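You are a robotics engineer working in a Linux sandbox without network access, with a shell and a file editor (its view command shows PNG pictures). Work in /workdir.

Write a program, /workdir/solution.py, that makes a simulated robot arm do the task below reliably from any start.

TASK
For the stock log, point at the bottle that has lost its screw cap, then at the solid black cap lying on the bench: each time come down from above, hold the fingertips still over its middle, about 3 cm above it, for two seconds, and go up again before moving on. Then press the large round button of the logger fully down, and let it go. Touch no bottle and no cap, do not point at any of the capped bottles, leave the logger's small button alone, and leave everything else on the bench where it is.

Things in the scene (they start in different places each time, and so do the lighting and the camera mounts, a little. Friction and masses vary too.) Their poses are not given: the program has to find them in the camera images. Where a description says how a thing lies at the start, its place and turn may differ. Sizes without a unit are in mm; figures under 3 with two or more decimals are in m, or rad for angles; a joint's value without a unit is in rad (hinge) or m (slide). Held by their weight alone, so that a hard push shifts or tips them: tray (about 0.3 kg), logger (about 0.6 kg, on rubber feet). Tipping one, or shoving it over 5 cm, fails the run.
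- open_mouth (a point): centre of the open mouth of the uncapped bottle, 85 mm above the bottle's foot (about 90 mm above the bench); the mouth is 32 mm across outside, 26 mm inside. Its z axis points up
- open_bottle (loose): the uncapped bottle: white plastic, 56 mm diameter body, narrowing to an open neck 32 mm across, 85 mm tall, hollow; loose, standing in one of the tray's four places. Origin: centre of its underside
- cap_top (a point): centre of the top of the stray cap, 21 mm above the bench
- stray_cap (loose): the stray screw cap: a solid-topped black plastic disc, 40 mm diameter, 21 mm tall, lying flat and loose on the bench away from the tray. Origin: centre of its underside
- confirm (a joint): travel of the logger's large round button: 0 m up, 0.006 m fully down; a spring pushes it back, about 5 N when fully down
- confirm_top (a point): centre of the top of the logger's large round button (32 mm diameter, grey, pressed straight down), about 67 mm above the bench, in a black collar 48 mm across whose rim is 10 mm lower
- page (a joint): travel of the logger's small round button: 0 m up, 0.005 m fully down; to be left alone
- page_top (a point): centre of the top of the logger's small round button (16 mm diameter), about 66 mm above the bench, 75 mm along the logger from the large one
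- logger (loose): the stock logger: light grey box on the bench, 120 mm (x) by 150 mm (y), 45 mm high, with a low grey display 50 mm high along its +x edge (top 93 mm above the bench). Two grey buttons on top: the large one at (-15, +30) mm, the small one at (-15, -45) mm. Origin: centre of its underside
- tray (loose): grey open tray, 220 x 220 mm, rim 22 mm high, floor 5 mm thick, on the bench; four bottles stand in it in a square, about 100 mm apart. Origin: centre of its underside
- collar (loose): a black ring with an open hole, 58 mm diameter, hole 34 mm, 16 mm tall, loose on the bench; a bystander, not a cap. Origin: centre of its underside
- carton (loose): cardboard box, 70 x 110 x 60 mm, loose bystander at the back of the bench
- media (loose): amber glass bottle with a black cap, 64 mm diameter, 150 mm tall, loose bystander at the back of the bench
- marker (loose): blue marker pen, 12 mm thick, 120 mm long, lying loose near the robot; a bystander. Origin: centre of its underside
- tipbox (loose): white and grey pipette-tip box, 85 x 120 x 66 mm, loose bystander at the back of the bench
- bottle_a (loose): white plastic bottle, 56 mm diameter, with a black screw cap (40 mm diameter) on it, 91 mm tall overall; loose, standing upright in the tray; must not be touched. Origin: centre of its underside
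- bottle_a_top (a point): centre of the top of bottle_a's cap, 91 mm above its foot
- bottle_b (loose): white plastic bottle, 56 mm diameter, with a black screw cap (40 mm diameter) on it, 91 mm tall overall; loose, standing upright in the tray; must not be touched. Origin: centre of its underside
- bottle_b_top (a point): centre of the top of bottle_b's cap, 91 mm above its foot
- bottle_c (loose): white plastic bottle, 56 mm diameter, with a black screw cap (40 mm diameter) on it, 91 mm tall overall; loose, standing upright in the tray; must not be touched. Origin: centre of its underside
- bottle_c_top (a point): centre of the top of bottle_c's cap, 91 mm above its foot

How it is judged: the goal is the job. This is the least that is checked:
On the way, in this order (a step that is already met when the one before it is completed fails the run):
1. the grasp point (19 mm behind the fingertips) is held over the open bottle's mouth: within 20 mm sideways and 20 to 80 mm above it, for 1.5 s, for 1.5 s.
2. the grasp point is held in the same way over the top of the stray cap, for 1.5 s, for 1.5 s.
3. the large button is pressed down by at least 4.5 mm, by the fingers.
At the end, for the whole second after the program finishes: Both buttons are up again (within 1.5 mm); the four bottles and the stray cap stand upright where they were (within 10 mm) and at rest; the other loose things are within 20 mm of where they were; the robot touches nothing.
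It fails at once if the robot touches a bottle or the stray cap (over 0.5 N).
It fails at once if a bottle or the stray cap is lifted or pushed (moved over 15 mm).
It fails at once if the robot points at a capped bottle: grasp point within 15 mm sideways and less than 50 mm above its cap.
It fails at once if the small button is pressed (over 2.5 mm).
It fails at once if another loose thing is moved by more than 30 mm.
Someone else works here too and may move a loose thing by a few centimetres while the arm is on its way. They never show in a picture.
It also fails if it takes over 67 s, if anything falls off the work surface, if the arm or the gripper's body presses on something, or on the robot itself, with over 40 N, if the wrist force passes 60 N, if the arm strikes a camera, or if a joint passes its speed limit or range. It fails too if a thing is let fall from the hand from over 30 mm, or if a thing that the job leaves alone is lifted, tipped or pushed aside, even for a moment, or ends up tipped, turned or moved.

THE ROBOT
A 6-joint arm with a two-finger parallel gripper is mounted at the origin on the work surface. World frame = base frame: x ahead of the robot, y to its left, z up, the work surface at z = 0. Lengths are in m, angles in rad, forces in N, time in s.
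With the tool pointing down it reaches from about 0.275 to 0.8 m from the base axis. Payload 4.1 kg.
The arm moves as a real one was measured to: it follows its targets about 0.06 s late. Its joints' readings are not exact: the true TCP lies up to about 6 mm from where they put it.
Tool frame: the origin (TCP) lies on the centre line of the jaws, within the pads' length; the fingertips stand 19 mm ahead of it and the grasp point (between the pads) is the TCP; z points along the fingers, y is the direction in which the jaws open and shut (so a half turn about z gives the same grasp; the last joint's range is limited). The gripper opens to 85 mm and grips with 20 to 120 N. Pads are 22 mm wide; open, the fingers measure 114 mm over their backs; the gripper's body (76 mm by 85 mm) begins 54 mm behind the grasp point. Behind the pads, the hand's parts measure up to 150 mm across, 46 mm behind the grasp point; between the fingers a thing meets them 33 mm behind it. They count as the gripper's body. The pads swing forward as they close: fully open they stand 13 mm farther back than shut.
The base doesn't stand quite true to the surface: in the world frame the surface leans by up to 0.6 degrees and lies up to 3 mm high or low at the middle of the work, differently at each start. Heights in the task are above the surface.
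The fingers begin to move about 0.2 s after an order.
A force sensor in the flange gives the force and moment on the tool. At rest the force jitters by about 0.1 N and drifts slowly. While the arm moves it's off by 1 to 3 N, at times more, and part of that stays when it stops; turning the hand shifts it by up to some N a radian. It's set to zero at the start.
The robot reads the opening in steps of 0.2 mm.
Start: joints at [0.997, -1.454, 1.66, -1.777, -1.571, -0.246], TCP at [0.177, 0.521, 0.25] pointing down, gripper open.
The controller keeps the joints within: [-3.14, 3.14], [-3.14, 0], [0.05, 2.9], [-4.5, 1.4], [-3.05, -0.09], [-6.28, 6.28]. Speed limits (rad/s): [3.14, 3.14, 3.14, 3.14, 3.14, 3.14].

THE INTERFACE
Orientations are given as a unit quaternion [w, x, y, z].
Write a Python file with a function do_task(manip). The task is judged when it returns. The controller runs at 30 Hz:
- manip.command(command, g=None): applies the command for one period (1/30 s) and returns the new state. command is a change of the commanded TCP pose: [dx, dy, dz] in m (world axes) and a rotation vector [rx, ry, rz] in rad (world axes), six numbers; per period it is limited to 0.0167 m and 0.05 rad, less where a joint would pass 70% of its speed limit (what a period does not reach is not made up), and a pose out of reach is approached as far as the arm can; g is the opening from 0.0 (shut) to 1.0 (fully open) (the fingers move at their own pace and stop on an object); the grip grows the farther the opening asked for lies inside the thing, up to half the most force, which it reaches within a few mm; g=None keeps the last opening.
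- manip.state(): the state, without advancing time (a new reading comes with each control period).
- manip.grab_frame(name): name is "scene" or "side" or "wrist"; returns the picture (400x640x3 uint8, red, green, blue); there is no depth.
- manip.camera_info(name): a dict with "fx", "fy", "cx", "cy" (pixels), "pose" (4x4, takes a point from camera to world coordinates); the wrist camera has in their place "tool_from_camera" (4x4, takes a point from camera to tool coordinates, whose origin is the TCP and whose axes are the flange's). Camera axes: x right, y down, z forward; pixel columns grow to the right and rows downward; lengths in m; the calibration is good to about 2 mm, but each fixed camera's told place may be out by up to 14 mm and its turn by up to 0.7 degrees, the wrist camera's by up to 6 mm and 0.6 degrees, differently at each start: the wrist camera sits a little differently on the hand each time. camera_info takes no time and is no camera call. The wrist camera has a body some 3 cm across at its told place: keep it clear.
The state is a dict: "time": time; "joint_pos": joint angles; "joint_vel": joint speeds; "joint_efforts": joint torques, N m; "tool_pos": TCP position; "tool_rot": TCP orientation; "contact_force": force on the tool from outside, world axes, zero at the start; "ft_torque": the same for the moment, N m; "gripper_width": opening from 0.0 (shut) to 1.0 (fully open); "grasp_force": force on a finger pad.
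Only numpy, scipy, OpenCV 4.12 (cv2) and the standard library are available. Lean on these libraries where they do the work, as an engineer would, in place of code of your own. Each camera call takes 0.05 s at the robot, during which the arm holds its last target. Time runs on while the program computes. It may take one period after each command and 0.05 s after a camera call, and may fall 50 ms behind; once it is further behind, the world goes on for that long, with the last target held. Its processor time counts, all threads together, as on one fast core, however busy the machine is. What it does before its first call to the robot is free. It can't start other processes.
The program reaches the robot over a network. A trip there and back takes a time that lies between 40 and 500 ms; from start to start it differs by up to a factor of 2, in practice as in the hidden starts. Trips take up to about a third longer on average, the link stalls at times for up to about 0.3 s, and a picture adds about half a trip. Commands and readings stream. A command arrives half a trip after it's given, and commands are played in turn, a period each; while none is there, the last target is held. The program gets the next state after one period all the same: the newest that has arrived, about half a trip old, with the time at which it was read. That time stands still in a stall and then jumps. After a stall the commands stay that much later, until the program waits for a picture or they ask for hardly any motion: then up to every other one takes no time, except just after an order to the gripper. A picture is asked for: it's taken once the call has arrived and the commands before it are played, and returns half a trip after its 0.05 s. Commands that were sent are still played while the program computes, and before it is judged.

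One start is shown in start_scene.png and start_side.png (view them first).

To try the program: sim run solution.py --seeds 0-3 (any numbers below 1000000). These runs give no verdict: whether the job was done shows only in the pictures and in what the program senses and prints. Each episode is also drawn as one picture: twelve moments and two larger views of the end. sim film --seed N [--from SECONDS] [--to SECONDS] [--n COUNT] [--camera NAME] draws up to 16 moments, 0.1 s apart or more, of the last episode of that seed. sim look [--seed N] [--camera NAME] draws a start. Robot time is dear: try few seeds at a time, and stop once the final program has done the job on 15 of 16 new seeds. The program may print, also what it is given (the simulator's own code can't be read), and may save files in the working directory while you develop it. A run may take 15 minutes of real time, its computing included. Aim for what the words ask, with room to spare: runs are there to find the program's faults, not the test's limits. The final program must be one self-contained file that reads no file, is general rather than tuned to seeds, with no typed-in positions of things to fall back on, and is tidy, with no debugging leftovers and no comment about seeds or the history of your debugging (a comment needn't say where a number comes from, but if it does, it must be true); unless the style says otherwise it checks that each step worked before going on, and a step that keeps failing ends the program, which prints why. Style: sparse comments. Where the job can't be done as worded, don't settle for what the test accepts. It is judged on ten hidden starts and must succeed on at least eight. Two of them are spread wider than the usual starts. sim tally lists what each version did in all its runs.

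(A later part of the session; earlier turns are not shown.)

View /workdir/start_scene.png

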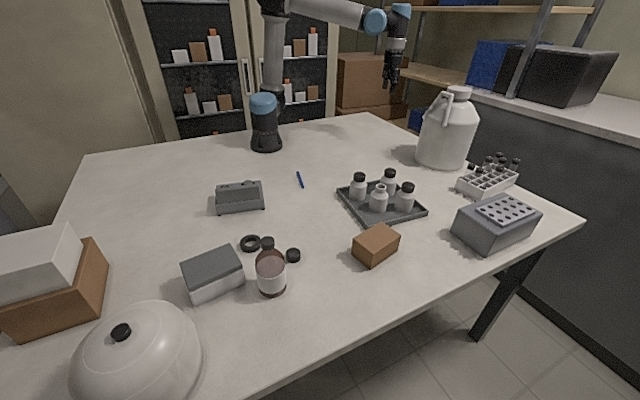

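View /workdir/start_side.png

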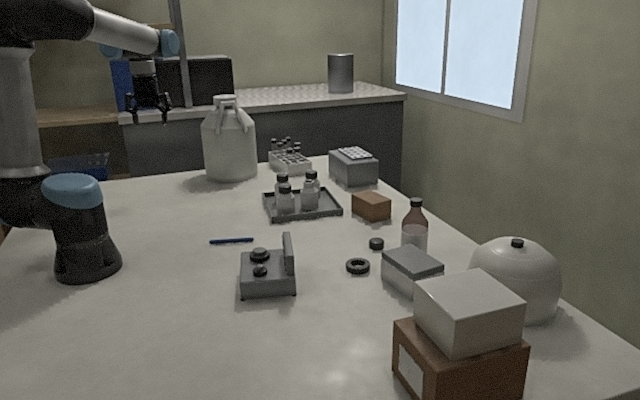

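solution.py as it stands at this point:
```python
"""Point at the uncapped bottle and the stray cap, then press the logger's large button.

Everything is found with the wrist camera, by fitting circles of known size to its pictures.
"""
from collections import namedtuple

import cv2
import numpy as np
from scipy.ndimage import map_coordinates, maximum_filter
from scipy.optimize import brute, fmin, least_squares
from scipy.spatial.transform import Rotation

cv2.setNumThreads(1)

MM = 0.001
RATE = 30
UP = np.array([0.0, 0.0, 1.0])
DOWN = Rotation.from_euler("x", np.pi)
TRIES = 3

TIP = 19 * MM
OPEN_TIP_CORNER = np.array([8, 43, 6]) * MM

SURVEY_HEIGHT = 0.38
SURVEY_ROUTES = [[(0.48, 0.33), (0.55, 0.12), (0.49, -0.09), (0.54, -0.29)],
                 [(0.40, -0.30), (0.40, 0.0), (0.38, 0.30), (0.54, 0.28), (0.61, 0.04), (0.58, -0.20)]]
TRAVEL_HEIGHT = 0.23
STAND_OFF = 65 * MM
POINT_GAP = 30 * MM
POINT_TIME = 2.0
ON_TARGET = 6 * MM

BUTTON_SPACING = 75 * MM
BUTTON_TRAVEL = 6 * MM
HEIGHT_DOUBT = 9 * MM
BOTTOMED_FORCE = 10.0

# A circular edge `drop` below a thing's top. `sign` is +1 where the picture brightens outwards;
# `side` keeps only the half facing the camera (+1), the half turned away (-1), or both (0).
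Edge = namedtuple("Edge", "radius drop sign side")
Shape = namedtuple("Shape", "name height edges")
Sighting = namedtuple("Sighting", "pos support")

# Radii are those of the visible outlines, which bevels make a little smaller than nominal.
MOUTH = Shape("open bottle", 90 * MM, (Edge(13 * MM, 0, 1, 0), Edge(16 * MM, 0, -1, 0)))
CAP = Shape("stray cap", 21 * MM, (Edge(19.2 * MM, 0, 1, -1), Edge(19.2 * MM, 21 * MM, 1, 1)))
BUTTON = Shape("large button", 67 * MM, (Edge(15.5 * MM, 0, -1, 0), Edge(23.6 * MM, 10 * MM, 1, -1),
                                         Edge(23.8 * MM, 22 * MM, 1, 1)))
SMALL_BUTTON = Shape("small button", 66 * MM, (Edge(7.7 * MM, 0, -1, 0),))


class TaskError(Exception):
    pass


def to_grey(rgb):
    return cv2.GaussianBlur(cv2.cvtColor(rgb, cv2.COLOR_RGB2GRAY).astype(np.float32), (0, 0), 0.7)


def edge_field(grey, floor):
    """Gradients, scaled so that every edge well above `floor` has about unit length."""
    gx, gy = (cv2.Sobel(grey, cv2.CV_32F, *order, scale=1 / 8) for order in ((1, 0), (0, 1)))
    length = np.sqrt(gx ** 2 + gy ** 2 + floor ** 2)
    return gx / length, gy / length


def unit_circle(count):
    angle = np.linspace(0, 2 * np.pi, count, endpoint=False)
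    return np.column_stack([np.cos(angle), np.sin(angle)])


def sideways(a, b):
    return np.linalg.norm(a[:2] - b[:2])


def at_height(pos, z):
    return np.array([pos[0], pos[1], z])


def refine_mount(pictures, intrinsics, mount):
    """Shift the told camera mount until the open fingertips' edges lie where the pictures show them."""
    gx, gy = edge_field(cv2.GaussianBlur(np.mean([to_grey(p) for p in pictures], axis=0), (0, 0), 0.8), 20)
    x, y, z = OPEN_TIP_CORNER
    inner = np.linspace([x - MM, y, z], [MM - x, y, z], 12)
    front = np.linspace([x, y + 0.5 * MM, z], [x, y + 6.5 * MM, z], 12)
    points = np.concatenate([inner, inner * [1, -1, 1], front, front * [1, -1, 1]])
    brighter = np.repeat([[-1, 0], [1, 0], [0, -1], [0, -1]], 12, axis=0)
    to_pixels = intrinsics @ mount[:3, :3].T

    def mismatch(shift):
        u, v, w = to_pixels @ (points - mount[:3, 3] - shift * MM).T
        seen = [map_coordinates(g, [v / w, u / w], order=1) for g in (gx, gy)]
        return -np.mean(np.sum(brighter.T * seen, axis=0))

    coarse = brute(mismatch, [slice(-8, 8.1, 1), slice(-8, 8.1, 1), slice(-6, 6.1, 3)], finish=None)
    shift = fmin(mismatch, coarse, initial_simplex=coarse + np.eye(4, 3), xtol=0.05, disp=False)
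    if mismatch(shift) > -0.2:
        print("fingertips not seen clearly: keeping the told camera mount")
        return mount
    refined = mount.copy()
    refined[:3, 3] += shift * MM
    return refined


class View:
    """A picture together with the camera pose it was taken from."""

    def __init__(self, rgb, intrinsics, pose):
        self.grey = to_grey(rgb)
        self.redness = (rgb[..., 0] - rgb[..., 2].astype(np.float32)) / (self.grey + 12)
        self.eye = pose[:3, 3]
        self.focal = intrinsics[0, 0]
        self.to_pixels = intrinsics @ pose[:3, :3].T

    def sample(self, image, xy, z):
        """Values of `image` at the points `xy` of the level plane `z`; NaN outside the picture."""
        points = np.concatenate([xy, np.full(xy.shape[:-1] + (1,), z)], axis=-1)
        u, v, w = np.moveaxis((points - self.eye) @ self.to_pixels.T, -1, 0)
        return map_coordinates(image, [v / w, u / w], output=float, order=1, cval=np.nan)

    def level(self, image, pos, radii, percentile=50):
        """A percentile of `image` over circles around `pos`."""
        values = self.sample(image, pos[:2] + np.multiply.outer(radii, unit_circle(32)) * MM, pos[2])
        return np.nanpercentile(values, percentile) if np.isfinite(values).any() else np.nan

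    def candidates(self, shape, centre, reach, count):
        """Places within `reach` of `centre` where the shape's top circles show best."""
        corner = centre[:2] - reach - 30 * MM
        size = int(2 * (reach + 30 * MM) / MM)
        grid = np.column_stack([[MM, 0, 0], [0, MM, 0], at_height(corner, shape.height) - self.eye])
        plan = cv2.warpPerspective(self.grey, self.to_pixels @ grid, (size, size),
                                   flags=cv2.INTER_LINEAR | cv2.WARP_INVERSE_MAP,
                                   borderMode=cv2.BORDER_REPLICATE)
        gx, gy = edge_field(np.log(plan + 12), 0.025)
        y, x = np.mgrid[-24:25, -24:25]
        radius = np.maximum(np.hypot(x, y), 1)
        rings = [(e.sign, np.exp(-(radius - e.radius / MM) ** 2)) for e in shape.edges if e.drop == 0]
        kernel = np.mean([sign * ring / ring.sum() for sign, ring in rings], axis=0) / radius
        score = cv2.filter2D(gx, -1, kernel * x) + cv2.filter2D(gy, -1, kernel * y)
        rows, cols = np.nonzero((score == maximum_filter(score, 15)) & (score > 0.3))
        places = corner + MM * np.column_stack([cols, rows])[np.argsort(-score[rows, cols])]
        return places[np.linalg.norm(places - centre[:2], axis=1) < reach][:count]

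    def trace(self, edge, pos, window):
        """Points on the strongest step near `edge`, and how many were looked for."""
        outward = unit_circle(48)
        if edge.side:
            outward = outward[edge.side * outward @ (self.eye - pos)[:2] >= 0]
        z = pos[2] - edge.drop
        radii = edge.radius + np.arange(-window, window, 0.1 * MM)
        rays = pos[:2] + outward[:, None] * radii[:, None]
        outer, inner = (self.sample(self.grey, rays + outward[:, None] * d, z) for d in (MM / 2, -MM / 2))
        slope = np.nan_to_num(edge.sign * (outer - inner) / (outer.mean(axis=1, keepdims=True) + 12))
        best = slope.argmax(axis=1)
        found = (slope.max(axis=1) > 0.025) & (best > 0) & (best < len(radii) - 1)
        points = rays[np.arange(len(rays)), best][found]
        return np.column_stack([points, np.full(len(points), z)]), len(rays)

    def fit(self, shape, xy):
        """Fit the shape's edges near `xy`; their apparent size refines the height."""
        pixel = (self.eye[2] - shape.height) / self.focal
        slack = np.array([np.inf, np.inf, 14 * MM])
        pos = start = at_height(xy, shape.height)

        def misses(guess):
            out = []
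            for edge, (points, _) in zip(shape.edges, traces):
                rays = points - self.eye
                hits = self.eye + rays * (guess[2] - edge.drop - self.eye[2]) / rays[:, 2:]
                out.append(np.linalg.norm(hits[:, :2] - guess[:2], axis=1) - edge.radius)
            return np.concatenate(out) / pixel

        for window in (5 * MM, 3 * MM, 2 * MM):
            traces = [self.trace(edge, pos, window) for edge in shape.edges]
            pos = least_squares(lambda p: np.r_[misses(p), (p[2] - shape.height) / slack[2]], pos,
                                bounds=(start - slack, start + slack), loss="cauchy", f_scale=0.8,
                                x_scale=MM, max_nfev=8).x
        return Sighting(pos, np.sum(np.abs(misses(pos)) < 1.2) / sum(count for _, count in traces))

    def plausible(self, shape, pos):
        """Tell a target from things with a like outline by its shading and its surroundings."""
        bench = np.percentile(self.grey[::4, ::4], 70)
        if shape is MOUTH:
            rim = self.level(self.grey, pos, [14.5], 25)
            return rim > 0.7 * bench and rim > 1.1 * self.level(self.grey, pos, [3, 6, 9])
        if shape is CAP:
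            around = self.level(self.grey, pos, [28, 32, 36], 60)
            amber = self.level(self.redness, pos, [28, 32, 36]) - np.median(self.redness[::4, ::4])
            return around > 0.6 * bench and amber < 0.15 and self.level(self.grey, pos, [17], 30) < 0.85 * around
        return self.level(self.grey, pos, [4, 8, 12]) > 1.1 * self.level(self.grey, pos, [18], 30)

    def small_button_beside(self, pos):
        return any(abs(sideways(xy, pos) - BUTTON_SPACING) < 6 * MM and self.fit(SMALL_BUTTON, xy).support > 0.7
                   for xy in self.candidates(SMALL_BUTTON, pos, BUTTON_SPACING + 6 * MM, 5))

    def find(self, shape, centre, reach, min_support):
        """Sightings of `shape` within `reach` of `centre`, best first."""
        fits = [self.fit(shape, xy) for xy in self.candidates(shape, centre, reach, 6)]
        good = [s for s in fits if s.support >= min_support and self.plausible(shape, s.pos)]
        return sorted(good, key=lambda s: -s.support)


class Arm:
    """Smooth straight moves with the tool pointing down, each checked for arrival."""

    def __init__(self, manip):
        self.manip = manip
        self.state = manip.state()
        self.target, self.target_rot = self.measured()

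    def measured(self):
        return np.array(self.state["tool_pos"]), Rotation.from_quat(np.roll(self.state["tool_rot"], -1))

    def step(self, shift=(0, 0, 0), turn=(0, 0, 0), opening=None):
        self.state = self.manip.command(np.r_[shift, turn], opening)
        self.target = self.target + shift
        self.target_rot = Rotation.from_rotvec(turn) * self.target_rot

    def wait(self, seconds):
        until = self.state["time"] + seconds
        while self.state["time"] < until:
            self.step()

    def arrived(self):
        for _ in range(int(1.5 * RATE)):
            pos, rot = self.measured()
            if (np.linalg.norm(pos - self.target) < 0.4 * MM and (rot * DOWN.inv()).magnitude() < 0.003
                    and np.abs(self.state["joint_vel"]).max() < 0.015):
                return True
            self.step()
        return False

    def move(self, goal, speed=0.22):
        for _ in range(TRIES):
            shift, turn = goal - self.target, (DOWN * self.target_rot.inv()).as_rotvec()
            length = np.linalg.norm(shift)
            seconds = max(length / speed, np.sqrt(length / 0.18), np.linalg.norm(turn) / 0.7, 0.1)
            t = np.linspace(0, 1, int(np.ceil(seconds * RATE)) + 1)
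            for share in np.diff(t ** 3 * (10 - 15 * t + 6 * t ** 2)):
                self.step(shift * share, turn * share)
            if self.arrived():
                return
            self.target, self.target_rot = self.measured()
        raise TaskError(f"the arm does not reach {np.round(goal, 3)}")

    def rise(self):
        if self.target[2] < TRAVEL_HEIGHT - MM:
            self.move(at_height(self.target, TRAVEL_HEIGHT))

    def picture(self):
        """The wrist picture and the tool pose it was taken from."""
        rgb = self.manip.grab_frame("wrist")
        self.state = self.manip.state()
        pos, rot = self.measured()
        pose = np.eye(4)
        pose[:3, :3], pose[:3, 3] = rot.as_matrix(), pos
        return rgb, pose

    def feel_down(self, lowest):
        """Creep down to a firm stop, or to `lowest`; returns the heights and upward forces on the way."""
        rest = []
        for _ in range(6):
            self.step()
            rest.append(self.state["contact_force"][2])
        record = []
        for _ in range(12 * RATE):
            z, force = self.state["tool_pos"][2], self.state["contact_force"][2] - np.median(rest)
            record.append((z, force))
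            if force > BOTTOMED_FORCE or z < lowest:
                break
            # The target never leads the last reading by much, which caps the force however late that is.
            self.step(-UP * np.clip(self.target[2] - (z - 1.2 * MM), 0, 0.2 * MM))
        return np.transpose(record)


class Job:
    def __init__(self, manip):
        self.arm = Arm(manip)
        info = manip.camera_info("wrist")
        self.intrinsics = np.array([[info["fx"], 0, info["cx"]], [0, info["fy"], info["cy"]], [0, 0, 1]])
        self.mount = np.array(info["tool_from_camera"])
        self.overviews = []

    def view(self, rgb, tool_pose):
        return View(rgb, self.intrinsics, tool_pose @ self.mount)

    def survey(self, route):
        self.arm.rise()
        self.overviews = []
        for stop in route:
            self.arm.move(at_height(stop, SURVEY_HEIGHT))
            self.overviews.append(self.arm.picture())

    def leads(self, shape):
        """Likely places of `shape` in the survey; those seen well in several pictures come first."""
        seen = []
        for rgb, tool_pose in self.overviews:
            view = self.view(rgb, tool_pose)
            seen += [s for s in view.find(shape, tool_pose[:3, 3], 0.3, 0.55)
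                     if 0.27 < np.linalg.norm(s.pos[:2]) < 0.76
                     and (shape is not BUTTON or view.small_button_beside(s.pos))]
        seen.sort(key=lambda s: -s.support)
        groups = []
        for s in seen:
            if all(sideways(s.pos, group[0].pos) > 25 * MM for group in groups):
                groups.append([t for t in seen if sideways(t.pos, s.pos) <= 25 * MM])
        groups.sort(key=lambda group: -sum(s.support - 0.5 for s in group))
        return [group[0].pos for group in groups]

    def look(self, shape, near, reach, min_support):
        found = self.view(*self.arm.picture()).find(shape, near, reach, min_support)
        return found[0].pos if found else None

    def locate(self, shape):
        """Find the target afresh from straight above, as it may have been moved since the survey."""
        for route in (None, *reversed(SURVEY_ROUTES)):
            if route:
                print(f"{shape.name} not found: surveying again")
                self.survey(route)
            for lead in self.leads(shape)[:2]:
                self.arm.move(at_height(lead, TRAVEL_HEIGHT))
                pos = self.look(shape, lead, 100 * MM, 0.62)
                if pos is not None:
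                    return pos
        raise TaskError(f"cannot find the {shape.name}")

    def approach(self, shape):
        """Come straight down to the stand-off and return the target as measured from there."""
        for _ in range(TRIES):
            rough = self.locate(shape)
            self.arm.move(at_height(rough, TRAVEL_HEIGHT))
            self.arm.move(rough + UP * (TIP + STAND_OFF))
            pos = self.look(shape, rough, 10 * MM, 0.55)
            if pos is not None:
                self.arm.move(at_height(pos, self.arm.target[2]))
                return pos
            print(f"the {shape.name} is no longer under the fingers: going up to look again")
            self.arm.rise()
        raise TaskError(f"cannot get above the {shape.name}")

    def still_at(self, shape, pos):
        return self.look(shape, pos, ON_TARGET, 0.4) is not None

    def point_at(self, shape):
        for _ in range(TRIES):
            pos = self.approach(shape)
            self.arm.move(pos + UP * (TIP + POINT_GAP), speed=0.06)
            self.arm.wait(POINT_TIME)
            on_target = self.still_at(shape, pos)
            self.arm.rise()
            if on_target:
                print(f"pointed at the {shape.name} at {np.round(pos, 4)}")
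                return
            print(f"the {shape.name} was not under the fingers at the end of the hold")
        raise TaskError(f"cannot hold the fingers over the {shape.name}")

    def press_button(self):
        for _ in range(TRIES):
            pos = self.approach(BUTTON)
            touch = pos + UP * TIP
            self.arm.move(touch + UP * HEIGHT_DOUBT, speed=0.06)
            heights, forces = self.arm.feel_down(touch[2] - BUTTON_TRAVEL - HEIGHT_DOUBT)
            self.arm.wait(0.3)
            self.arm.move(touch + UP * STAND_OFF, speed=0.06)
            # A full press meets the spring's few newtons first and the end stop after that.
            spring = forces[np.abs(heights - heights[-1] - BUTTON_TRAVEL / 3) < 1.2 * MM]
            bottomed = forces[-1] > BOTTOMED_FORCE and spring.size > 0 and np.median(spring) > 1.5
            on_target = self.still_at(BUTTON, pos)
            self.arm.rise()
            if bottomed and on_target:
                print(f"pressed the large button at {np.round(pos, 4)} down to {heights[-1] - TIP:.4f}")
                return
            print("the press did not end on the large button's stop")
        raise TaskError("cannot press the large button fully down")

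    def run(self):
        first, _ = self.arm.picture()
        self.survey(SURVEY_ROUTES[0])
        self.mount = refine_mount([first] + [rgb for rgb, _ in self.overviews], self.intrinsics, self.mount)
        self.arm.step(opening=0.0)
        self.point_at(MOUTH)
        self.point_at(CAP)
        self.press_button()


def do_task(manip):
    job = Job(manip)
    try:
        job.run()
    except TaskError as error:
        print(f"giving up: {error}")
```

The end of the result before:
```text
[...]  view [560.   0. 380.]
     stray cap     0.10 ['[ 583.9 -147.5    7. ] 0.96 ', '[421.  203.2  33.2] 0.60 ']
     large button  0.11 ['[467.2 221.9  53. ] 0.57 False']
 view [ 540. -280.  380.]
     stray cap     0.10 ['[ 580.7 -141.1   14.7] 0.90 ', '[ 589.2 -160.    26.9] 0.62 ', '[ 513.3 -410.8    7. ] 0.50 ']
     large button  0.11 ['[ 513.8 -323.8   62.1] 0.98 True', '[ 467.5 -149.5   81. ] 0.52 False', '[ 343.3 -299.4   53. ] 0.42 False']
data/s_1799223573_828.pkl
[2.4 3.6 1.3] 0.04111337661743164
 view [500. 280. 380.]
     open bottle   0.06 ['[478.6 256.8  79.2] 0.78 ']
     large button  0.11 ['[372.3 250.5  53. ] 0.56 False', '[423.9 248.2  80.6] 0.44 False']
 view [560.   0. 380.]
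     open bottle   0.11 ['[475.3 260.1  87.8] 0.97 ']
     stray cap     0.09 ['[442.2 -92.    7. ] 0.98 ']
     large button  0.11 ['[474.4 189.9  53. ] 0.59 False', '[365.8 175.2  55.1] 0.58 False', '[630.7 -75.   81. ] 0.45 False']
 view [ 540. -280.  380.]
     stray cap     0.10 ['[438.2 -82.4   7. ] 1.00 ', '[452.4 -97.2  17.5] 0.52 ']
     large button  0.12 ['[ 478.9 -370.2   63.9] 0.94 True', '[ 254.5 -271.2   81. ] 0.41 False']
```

```bash
cd /workdir; python3 - <<'E'
s=open('solution.py').read()
def rep(a,b):
    global s
    assert s.count(a)==1,a
    s=s.replace(a,b)
rep('''    def level(self, image''','''    def along_ray(self, points, z):
        """Where the lines of sight through `points` meet the level plane `z`."""
        rays = points - self.eye
        return self.eye + rays * (z - self.eye[2]) / rays[..., 2:]

    def level(self, image''')
rep('''                rays = points - self.eye
                hits = self.eye + rays * (guess[2] - edge.drop - self.eye[2]) / rays[:, 2:]
''','''                hits = self.along_ray(points, guess[2] - edge.drop)
''')
rep('''    def find(self, shape, centre, reach, min_support):
        """Sightings of `shape` within `reach` of `centre`, best first."""
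        fits = [self.fit(shape, xy) for xy in self.candidates(shape, centre, reach, 6)]
        good = [s for s in fits if s.support >= min_support and self.plausible(shape, s.pos)]
        return sorted(good, key=lambda s: -s.support)
''','''    def find(self, shape, centre, reach, min_support, height=None):
        """Sightings of `shape` within `reach` of `centre`, best first; `height` overrules the fitted one."""
        found = []
        for xy in self.candidates(shape, centre, reach + 10 * MM, 6):
            pos, support = self.fit(shape, xy)
            if support >= min_support and self.plausible(shape, pos):
                found.append(Sighting(pos if height is None else self.along_ray(pos, height), support))
        return sorted((s for s in found if sideways(s.pos, centre) < reach), key=lambda s: -s.support)
''')
rep("0.3, 0.55)","0.3, 0.6, shape.height)")
rep('''    def look(self, shape, near, reach, min_support):
        found = self.view(*self.arm.picture()).find(shape, near, reach, min_support)
''','''    def look(self, shape, near, reach, min_support, height=None):
        found = self.view(*self.arm.picture()).find(shape, near, reach, min_support, height)
''')
rep("100 * MM, 0.62)","100 * MM, 0.62, shape.height)")
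rep("rough, 10 * MM, 0.55)","rough, 15 * MM, 0.55)")
rep("ON_TARGET, 0.4)","ON_TARGET, 0.4, pos[2])")
open('solution.py','w').write(s)
E
cat > dev/tail.py <<'E'

import pickle, time
STEREO = False
_log = []
_pic, _look, _feel, _appr = Arm.picture, Job.look, Arm.feel_down, Job.approach
def _picture(self):
    r = _pic(self); _log.append(r); return r
Arm.picture = _picture
def _lk(self, shape, near, reach, ms, height=None):
    v = self.view(*self.arm.picture())
    a = v.find(shape, near, reach, .3, height); f = [s for s in a if s.support >= ms]
    print(f"  t={self.arm.state['time']:.1f} #{len(_log)-1} {shape.name} tcp z {self.arm.target[2]*1e3:.0f}", [f"{np.round(s.pos*1e3,1)} {s.support:.2f}" for s in a[:2]])
    return f[0].pos if f else None
Job.look = _lk
def _fd(self, lowest):
    h, f = _feel(self, lowest)
    print(f"  stop z {(h[-1]-TIP)*1e3:.1f} f {f[-1]:.1f} -> top {(h[-1]-TIP)*1e3+6.2:.1f} spring {np.median(f[np.abs(h-h[-1]-.002)<.0012]):.1f} n {len(h)} free {f[:8].min():.1f} {f[:8].max():.1f}")
    return h, f
Arm.feel_down = _fd
def _ap(self, shape):
    pos = _appr(self, shape)
    if STEREO:
        home = self.arm.target.copy(); A = np.zeros((3, 3)); b = np.zeros(3)
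        for dy in (-.05, .05):
            self.arm.move(home + [0, dy, .025]); v = self.view(*self.arm.picture())
            f = v.find(shape, pos, .03, .3)
            if not f: break
            d = f[0].pos - v.eye; d /= np.linalg.norm(d); P = np.eye(3) - np.outer(d, d); A += P; b += P @ v.eye
        else: print("  stereo", np.round(np.linalg.solve(A, b)*1e3, 1))
        self.arm.move(home)
    return pos
Job.approach = _ap
def do_task(manip):
    job = Job(manip)
    try: job.run()
    except TaskError as e: print("giving up:", e)
    sh = np.round((job.mount - manip.camera_info("wrist")["tool_from_camera"])[:3, 3]*1e3, 1)
    name = f"data/r_{time.time():.0f}_{np.random.default_rng().integers(1000)}.pkl"
    print("  mount", sh, name)
    pickle.dump((job.intrinsics, job.mount, _log), open(name, "wb"))
E
cat solution.py dev/tail.py | sed 's/^STEREO = False/STEREO = True/' > dev/run.py; sim run dev/run.py --seeds 1-4
```

```text
seed 1: ran (40.12 s, 1.36 s of it while the program computed)
  peaks (forces smoothed over 0.04 s; joint_speed as a share of its limit): {'wrist_N': 18.45, 'joint_speed': 0.3}
  printed:
      t=9.3 #5 open bottle tcp z 230 ['[481.8 257.9  90. ] 0.82']
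      t=10.4 #6 open bottle tcp z 174 ['[481.4 257.8  87.8] 0.89']
      stereo [482.5 257.7  91.6]
      t=15.9 #9 open bottle tcp z 137 ['[481.5 257.8  87.8] 0.64']
    pointed at the open bottle at [0.4814 0.2578 0.0878]
      t=19.0 #10 stray cap tcp z 230 ['[447.5 -87.9  21. ] 0.71']
      t=20.5 #11 stray cap tcp z 105 ['[447.7 -88.4  17. ] 0.83']
      stereo [448.5 -88.4  20.5]
      t=26.0 #14 stray cap tcp z 66 ['[447.5 -88.6  17. ] 0.65']
    pointed at the stray cap at [ 0.4477 -0.0884  0.017 ]
      t=29.3 #15 large button tcp z 230 ['[ 479.9 -369.    67. ] 0.86', '[ 386.5 -361.5   67. ] 0.32']
      t=30.4 #16 large button tcp z 151 ['[ 479.6 -369.4   64.8] 0.76']
      stereo [ 481.  -369.3   69.1]
      stop z 63.1 f 10.1 -> top 69.3 spring 4.0 n 60 free -0.1 0.2
      t=37.9 #19 large button tcp z 149 ['[ 479.5 -369.4   64.8] 0.84']
    pressed the large button at [ 0.4796 -0.3694  0.0648] down to 0.0631
      mount [2.5 3.7 1.3] data/r_1799224001_916.pkl
seed 2: ran (40.98 s, 1.38 s of it while the program computed)
  peaks (forces smoothed over 0.04 s; joint_speed as a share of its limit): {'wrist_N': 23.25, 'joint_speed': 0.26}; upsets: ['logger was moved 19 mm at 19.8 s']
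  printed:
      t=9.1 #5 open bottle tcp z 230 ['[408.1 159.9  90. ] 0.73']
      t=10.3 #6 open bottle tcp z 174 ['[407.1 160.3  86.5] 0.90']
      stereo [408.8 160.   91.7]
      t=16.0 #9 open bottle tcp z 135 ['[407.1 160.6  86.5] 0.65']
    pointed at the open bottle at [0.4071 0.1603 0.0865]
      t=18.8 #10 stray cap tcp z 230 ['[561.8 -35.1  21. ] 0.81', '[490.9 -68.5  21. ] 0.38']
      t=20.3 #11 stray cap tcp z 105 ['[560.5 -34.7  14.3] 0.83', '[569.4 -23.8   9.7] 0.35']
      stereo [561.6 -35.   18.3]
      t=26.0 #14 stray cap tcp z 63 ['[560.4 -34.7  14.3] 0.69']
    pointed at the stray cap at [ 0.5605 -0.0347  0.0143]
      t=29.0 #15 large button tcp z 230 ['[ 462.2 -120.5   67. ] 0.78']
      t=30.4 #16 large button tcp z 151 ['[ 461.1 -120.5   62.2] 0.82']
      stereo [ 462.2 -120.6   66.2]
      stop z 60.2 f 12.4 -> top 66.4 spring 3.9 n 61 free -0.2 0.2
      t=38.8 #19 large button tcp z 146 ['[ 461.  -120.6   62.2] 0.76']
    pressed the large button at [ 0.4611 -0.1205  0.0622] down to 0.0602
      mount [ 4.6 -1.4 -0.4] data/r_1799224000_886.pkl
seed 3: ran (42.77 s, 1.43 s of it while the program computed)
  peaks (forces smoothed over 0.04 s; joint_speed as a share of its limit): {'wrist_N': 19.48, 'joint_speed': 0.31}; upsets: ['logger was moved 25 mm at 20.2 s']
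  printed:
      t=10.2 #5 open bottle tcp z 230 ['[410.7 379.9  90. ] 0.95']
      t=11.4 #6 open bottle tcp z 174 ['[409.2 379.8  83.4] 0.93']
      stereo [410.6 379.9  88.2]
      t=17.4 #9 open bottle tcp z 132 ['[409.3 379.8  83.4] 0.72']
    pointed at the open bottle at [0.4092 0.3798 0.0834]
      t=20.9 #10 stray cap tcp z 230 ['[421.8 -48.1  21. ] 0.94']
      t=22.4 #11 stray cap tcp z 105 ['[419.8 -48.9   9.6] 0.90']
      stereo [421.1 -48.8  14.4]
      t=28.3 #14 stray cap tcp z 59 ['[419.9 -49.3   9.6] 0.60']
    pointed at the stray cap at [ 0.4198 -0.0489  0.0096]
      t=31.3 #15 large button tcp z 230 ['[589.1  33.9  67. ] 0.75']
      t=32.8 #16 large button tcp z 151 ['[588.1  33.7  61. ] 0.76']
      stereo [589.5  33.8  65.6]
      stop z 59.9 f 11.9 -> top 66.1 spring 3.6 n 59 free -0.1 0.1
      t=40.5 #19 large button tcp z 145 ['[588.2  33.7  61. ] 0.77']
    pressed the large button at [0.5881 0.0337 0.061 ] down to 0.0599
      mount [-0.6 -0.6  2.9] data/r_1799223999_364.pkl
seed 4: ran (43.3 s, 1.48 s of it while the program computed)
  peaks (forces smoothed over 0.04 s; joint_speed as a share of its limit): {'wrist_N': 19.44, 'joint_speed': 0.29}
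  printed:
      t=9.9 #5 open bottle tcp z 230 ['[489.3 345.   90. ] 0.92']
      t=10.9 #6 open bottle tcp z 174 ['[489.4 344.9  89.5] 0.93']
      stereo [490.6 344.9  94. ]
      t=16.3 #9 open bottle tcp z 139 ['[489.3 345.1  89.5] 0.51']
    pointed at the open bottle at [0.4894 0.3449 0.0895]
      t=21.0 #10 stray cap tcp z 230 ['[ 424.5 -347.    21. ] 0.88', '[ 439.  -348.9   21. ] 0.46']
      t=22.4 #11 stray cap tcp z 105 ['[ 426.4 -347.8   20.9] 0.85']
      stereo [ 426.7 -347.6   23.3]
      t=28.0 #14 stray cap tcp z 70 ['[ 426.3 -347.9   20.9] 0.69']
    pointed at the stray cap at [ 0.4264 -0.3478  0.0209]
      t=31.8 #15 large button tcp z 230 ['[581.9  56.9  67. ] 0.96']
      t=33.0 #16 large button tcp z 151 ['[582.2  56.7  66. ] 0.81']
      stereo [583.4  56.7  70.9]
      stop z 64.9 f 10.2 -> top 71.1 spring 3.5 n 73 free -0.4 0.1
      t=41.1 #19 large button tcp z 150 ['[582.1  56.7  66. ] 0.83']
    pressed the large button at [0.5822 0.0567 0.066 ] down to 0.0649
      mount [-1.1 -0.5 -4.3] data/r_1799224003_822.pkl
seed 1 drawn, picture: /workdir/pics/film_9_1.png
seed 2 drawn, picture: /workdir/pics/film_9_2.png
seed 3 drawn, picture: /workdir/pics/film_9_3.png
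seed 4 drawn, picture: /workdir/pics/film_9_4.png
4 run
```

```bash
cd /workdir; sim film --seed 2 --from 19.2 --to 24.7 --n 12 --camera side
```

View /workdir/pics/film_9_2.png

```text
picture: /workdir/pics/part_0_2.png
```

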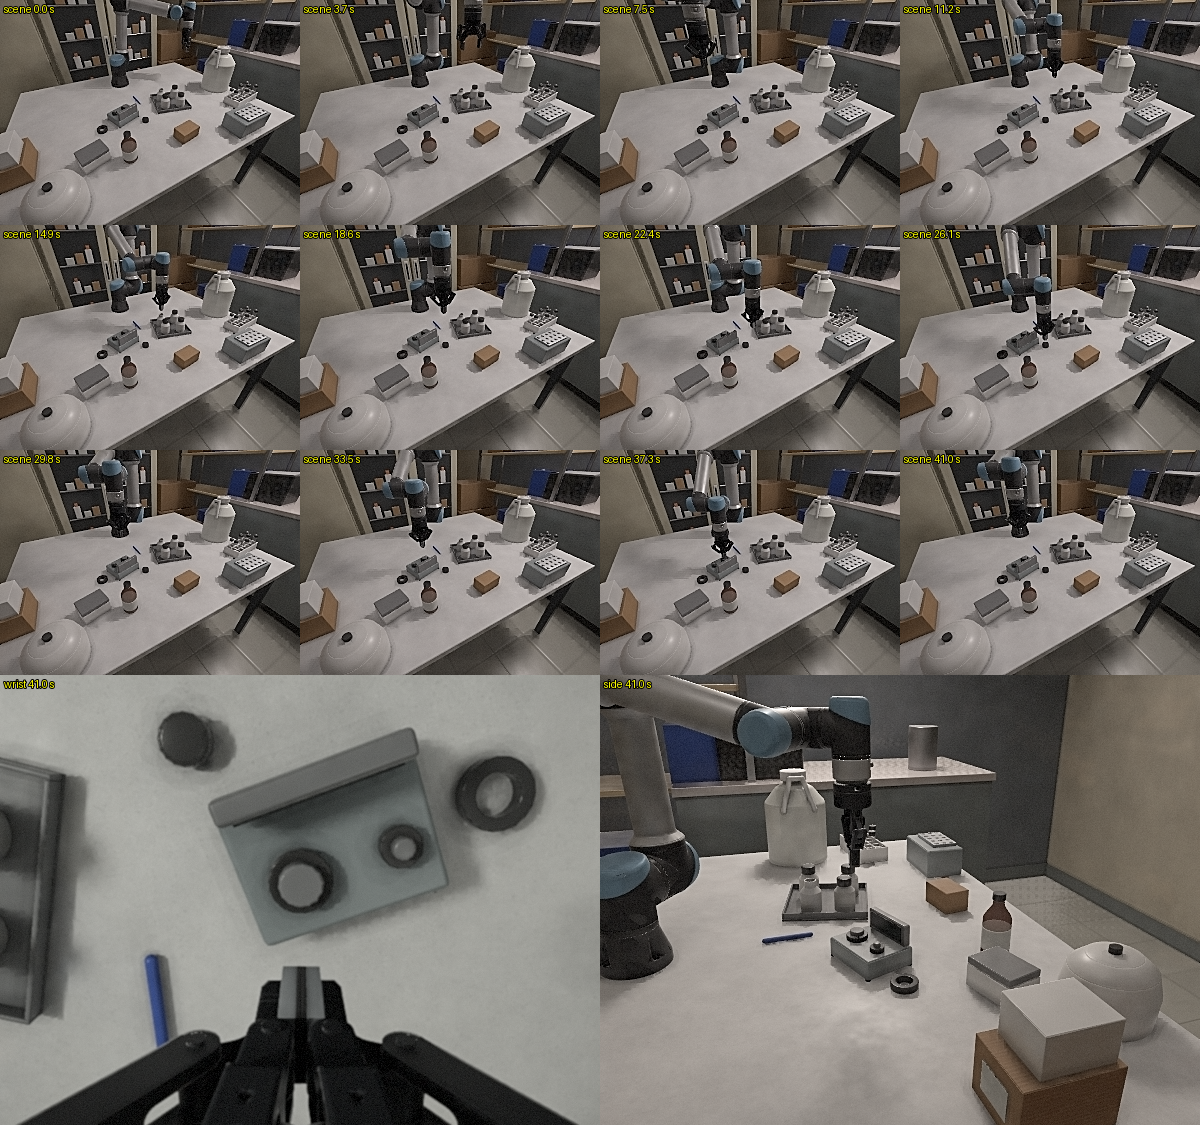

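View /workdir/pics/part_0_2.png

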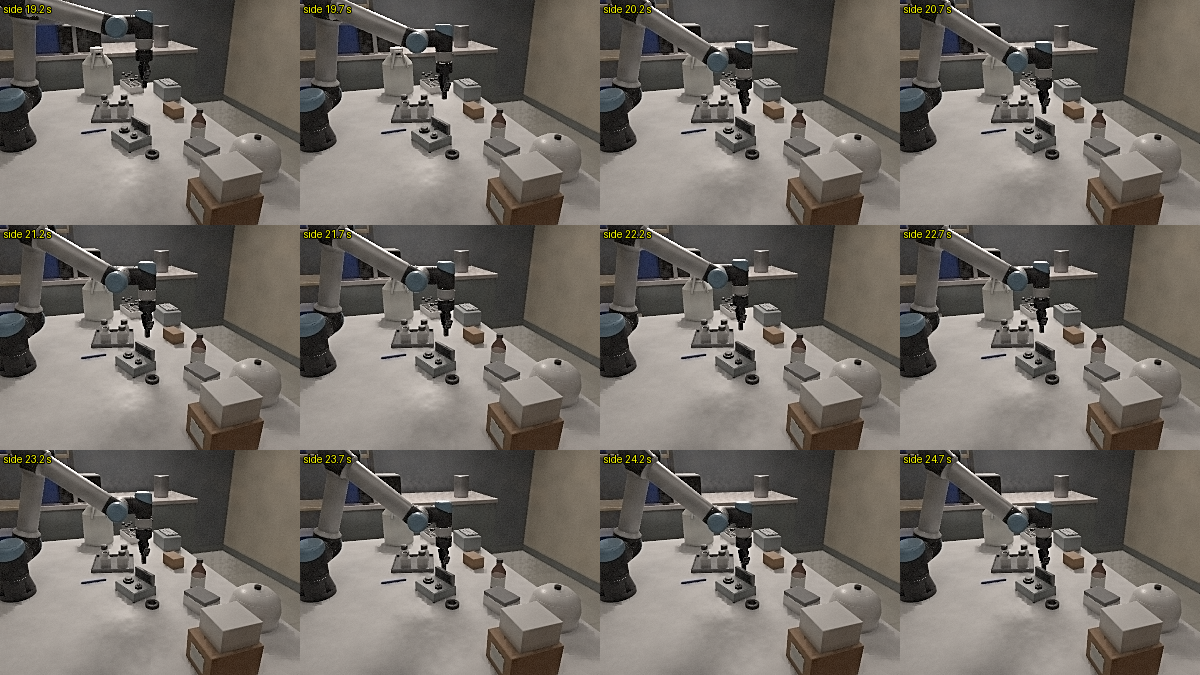

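```bash
cd /workdir; python3 - <<'E'
s=open('solution.py').read()
def rep(a,b):
    global s
    assert s.count(a)==1,a
    s=s.replace(a,b)
rep("# Radii are those of the visible outlines, which bevels make a little smaller than nominal.","# Radii are those of the outlines as the camera shows them, a little smaller than the things' own.")
rep("Edge(13 * MM, 0, 1, 0), Edge(16 * MM, 0, -1, 0)","Edge(12.7 * MM, 0, 1, 0), Edge(15.7 * MM, 0, -1, 0)")
rep("Edge(19.2 * MM, 0, 1, -1), Edge(19.2 * MM, 21 * MM, 1, 1)","Edge(18.85 * MM, 0, 1, -1), Edge(18.85 * MM, 21 * MM, 1, 1)")
rep("15.5 * MM","15.15 * MM");rep("23.6 * MM","23.1 * MM");rep("23.8 * MM","23.3 * MM")
open('solution.py','w').write(s)
E
cat > dev/t4.py <<'E'
import sys,glob,pickle,time;sys.path.insert(0,'.')
from solution import *
np.set_printoptions(precision=1,suppress=True)
rng=np.random.default_rng(0)
for f,truth in [('916',(91.6,20.5,69.3)),('886',(91.7,18.3,66.4)),('364',(88.2,14.4,66.1)),('822',(94,23.3,71.1))]:
    K,M,log=pickle.load(open(glob.glob(f'data/r_*_{f}.pkl')[0],'rb')); print(f)
    for name,fn in [('plain',lambda i:i),('dark',lambda i:np.clip(cv2.GaussianBlur(i,(0,0),.6)*.55+rng.normal(0,2.5,i.shape),0,255).astype(np.uint8)),('bright',lambda i:np.clip(i*1.55,0,255).astype(np.uint8))]:
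        V=[View(fn(i),K,T@M) for i,T in log]
        for sh,k,z in zip((MOUTH,CAP,BUTTON),(5,10,15),truth):
            c=log[k+1][1][:3,3]
            t=[];fa=[]
            for j in range(1,5):
                for s in V[j].find(sh,log[j][1][:3,3],.3,.4,sh.height):
                    if sh is BUTTON and not V[j].small_button_beside(s.pos): continue
                    (t if sideways(s.pos,c)<.035 else fa).append(round(float(s.support),2))
            r=[V[j].find(sh,c,.1,.2) for j in (k,k+1,k+4)]
            print(' ',name.ljust(6),sh.name.ljust(12),'survey',t,'false',max(fa,default=0),'close',[[round(float(x.support),2) for x in a[:2]] for a in r],'dz %.1f'%(r[1][0].pos[2]*1e3-z))
E
python3 dev/t4.py
for s in 10 11 12 13 14 15 16 17 18 19 20 21; do sim look --seed $s; done | tail -1
python3 -c "
import cv2,numpy as np,glob
fs=sorted(glob.glob('pics/look_*'),key=lambda f:int(f.split('_')[1][:-4]))[-12:]
im=[cv2.imread(f)[90:340,100:560] for f in fs]
cv2.imwrite('m.png',np.vstack([np.hstack(im[i*3:i*3+3]) for i in range(4)]))"
```

View /workdir/m.png

```text
916
  plain  open bottle  survey [0.78, 0.94] false 0 close [[0.82], [0.88], [0.64]] dz 0.5
  plain  stray cap    survey [0.98, 0.96, 0.58] false 0.48 close [[0.71, 0.42], [0.85, 0.31], [0.67, 0.25]] dz -0.2
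  plain  large button survey [0.97] false 0.43 close [[0.84, 0.23], [0.76, 0.24], [0.82, 0.25]] dz 0.1
  dark   open bottle  survey [0.75, 0.92] false 0 close [[0.81], [0.86], [0.67]] dz 0.8
  dark   stray cap    survey [0.96, 0.94, 0.62, 0.52] false 0.52 close [[0.77, 0.5], [0.9, 0.35], [0.69, 0.27]] dz 0.2
  dark   large button survey [0.89] false 0 close [[0.8, 0.33], [0.73, 0.28], [0.78, 0.25]] dz 0.1
  bright open bottle  survey [0.78, 0.94] false 0 close [[0.76], [0.81], [0.62]] dz 0.8
  bright stray cap    survey [0.98, 0.98, 0.58] false 0.46 close [[0.71, 0.44], [0.85, 0.33], [0.67, 0.31]] dz -0.2
  bright large button survey [0.97] false 0.43 close [[0.84, 0.23], [0.77], [0.8, 0.24]] dz 0.3
886
  plain  open bottle  survey [0.98, 0.92, 0.96] false 0 close [[0.73], [0.9], [0.65]] dz -0.8
  plain  stray cap    survey [1.0, 0.96, 0.69, 0.98] false 0.54 close [[0.81, 0.65], [0.83, 0.35], [0.69, 0.35]] dz -0.4
  plain  large button survey [0.82, 0.84, 0.95] false 0 close [[0.79, 0.26], [0.82, 0.26], [0.76, 0.26]] dz 0.7
  dark   open bottle  survey [0.93, 0.81, 0.93] false 0 close [[0.73], [0.89], [0.61]] dz -1.0
  dark   stray cap    survey [0.98, 0.96, 0.79, 0.96] false 0.58 close [[0.88, 0.6], [0.81, 0.4], [0.67, 0.35]] dz -0.4
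  dark   large button survey [0.77, 0.84, 0.9] false 0 close [[0.77, 0.32], [0.78, 0.32], [0.79, 0.24]] dz 0.8
  bright open bottle  survey [0.98, 0.91, 0.96] false 0 close [[0.69], [0.67], [0.55]] dz -0.5
  bright stray cap    survey [0.98, 0.96, 0.69, 0.98] false 0.54 close [[0.83, 0.65], [0.83, 0.38], [0.65, 0.35]] dz -0.3
  bright large button survey [0.83, 0.84, 0.95] false 0 close [[0.79, 0.27], [0.81, 0.26], [0.76, 0.23]] dz 0.7
364
  plain  open bottle  survey [0.91, 0.94] false 0 close [[0.94], [0.95], [0.72]] dz -0.4
  plain  stray cap    survey [1.0, 0.98, 1.0] false 0.69 close [[0.96, 0.25], [0.92, 0.35], [0.6, 0.25]] dz -1.2
  plain  large button survey [0.8, 0.92] false 0 close [[0.76, 0.25], [0.76, 0.25], [0.77, 0.22]] dz -0.3
  dark   open bottle  survey [0.85, 0.92] false 0 close [[0.91], [0.93], [0.68]] dz -0.3
  dark   stray cap    survey [1.0, 0.96, 0.98] false 0.65 close [[0.96, 0.25], [0.92, 0.25], [0.6, 0.27]] dz -1.2
  dark   large button survey [0.82, 0.93] false 0 close [[0.74, 0.27], [0.75, 0.27], [0.71, 0.21]] dz 0.1
  bright open bottle  survey [0.85, 0.94] false 0 close [[0.73], [0.57], [0.5]] dz 0.0
  bright stray cap    survey [0.98, 0.98, 1.0] false 0.69 close [[0.96, 0.25], [0.94, 0.33], [0.65, 0.31]] dz -1.3
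  bright large button survey [0.8, 0.91] false 0 close [[0.76, 0.26], [0.77, 0.25], [0.75, 0.21]] dz -0.2
822
  plain  open bottle  survey [0.88, 0.86] false 0 close [[0.92], [0.92], [0.51]] dz -0.1
  plain  stray cap    survey [1.0, 0.94, 0.52] false 0.67 close [[0.88, 0.58], [0.83, 0.5], [0.69, 0.4]] dz 1.2
  plain  large button survey [0.99, 0.99] false 0.43 close [[0.96, 0.25], [0.81, 0.33], [0.81, 0.35]] dz -0.4
  dark   open bottle  survey [0.84, 0.81] false 0 close [[0.92], [0.95], []] dz 0.5
  dark   stray cap    survey [0.98, 0.88, 0.5] false 0.62 close [[0.85, 0.5], [0.83, 0.52], [0.71, 0.33]] dz 0.7
  dark   large button survey [0.96, 0.97] false 0 close [[0.95, 0.29], [0.83, 0.4], [0.79, 0.42]] dz -0.7
  bright open bottle  survey [0.89, 0.86] false 0 close [[0.92], [0.91], [0.5]] dz 0.6
  bright stray cap    survey [1.0, 0.94, 0.54] false 0.69 close [[0.88, 0.6], [0.85, 0.44], [0.73, 0.42]] dz 0.9
  bright large button survey [0.99, 0.99] false 0 close [[0.96, 0.22], [0.81, 0.33], [0.82, 0.36]] dz -0.5
picture: /workdir/pics/look_19.png
```

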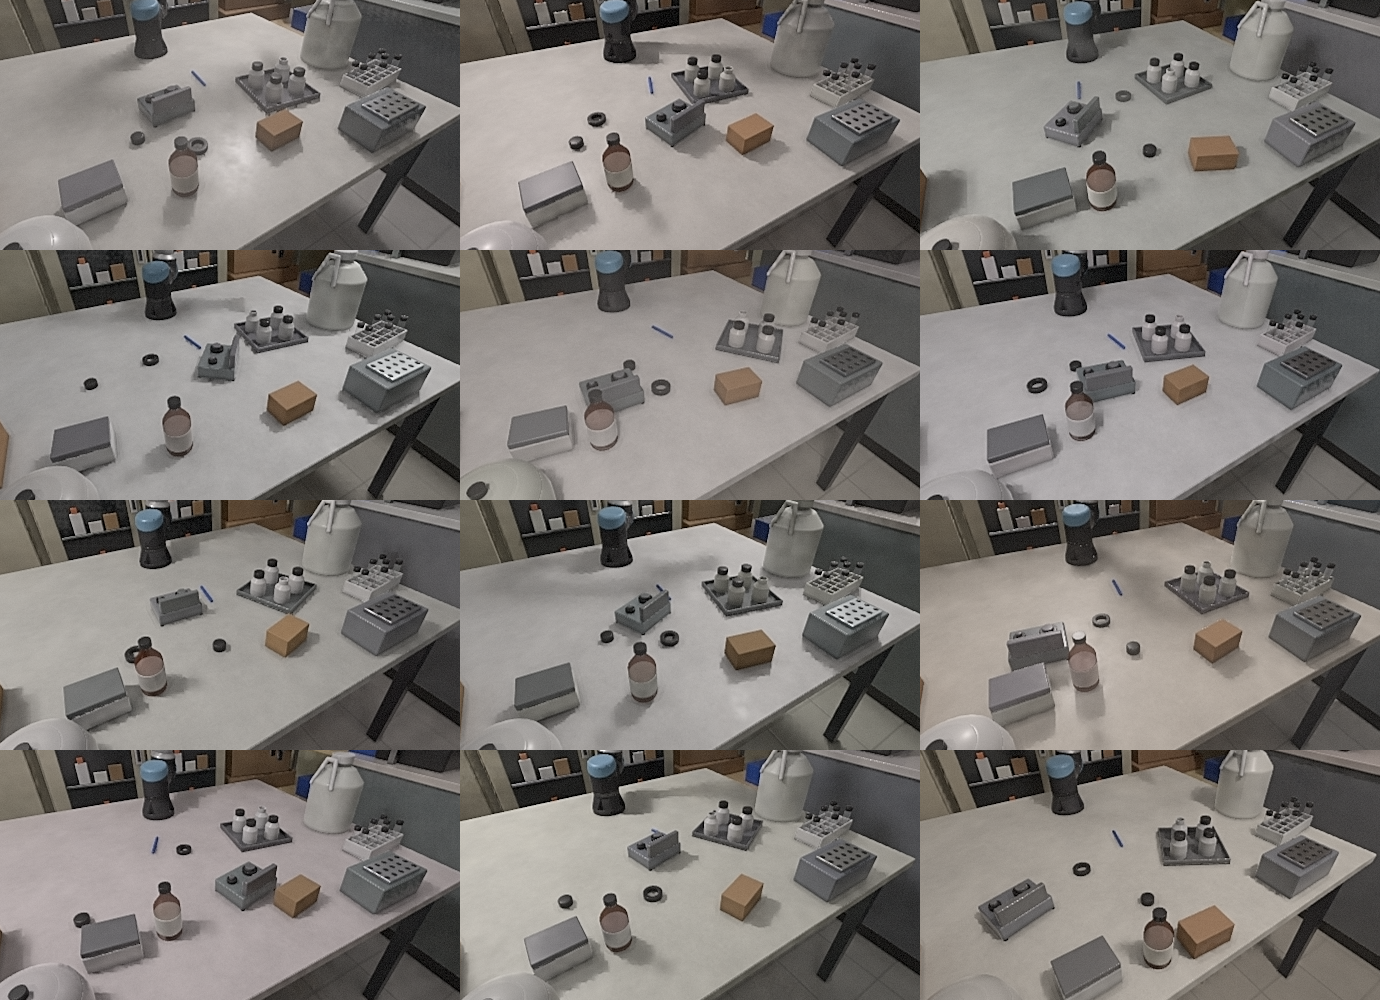

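```bash
cd /workdir; cat > dev/t5.py <<'E'
import sys,glob,pickle,time;sys.path.insert(0,'.')
from solution import *
tiles=[]
def tile(v,im,sh,s):
    c=s.pos
    g=np.stack(np.meshgrid(np.arange(-120,120),np.arange(-120,120)),-1)*.35*MM+c[:2]
    t=np.clip(np.nan_to_num(v.sample(im[...,1].astype(float),g,c[2]))*1.4,0,255).astype(np.uint8); t=cv2.cvtColor(t,cv2.COLOR_GRAY2BGR)
    for e in sh.edges:
        p,n=v.trace(e,c,2*MM)
        for a in (v.along_ray(p,c[2])[:,:2]-c[:2])/(.35*MM)+120: cv2.circle(t,tuple(a.astype(int)),1,(0,0,255),-1)
    b=np.percentile(v.grey[::4,::4],70)
    cv2.putText(t,f"{s.support:.2f} z{c[2]*1e3:.0f} ar{v.level(v.grey,c,[28,32,36],60)/b:.2f} in{v.level(v.grey,c,[4,8,12,16],50)/b:.2f}",(2,14),0,.5,(0,255,255),1); return t
for f in sorted(glob.glob('data/r_*')):
    K,M,log=pickle.load(open(f,'rb'))
    for j in (1,2,3,4,10,11,14):
        im,T=log[j]; v=View(im,K,T@M)
        for s in v.find(CAP,T[:3,3],.3 if j<5 else .1,.54): tiles.append(tile(v,im,CAP,s))
tiles+=[tiles[0]*0]*(-len(tiles)%7)
cv2.imwrite('m.png',np.vstack([np.hstack(tiles[i:i+7]) for i in range(0,len(tiles),7)]))
E
python3 dev/t5.py
```

View /workdir/m.png

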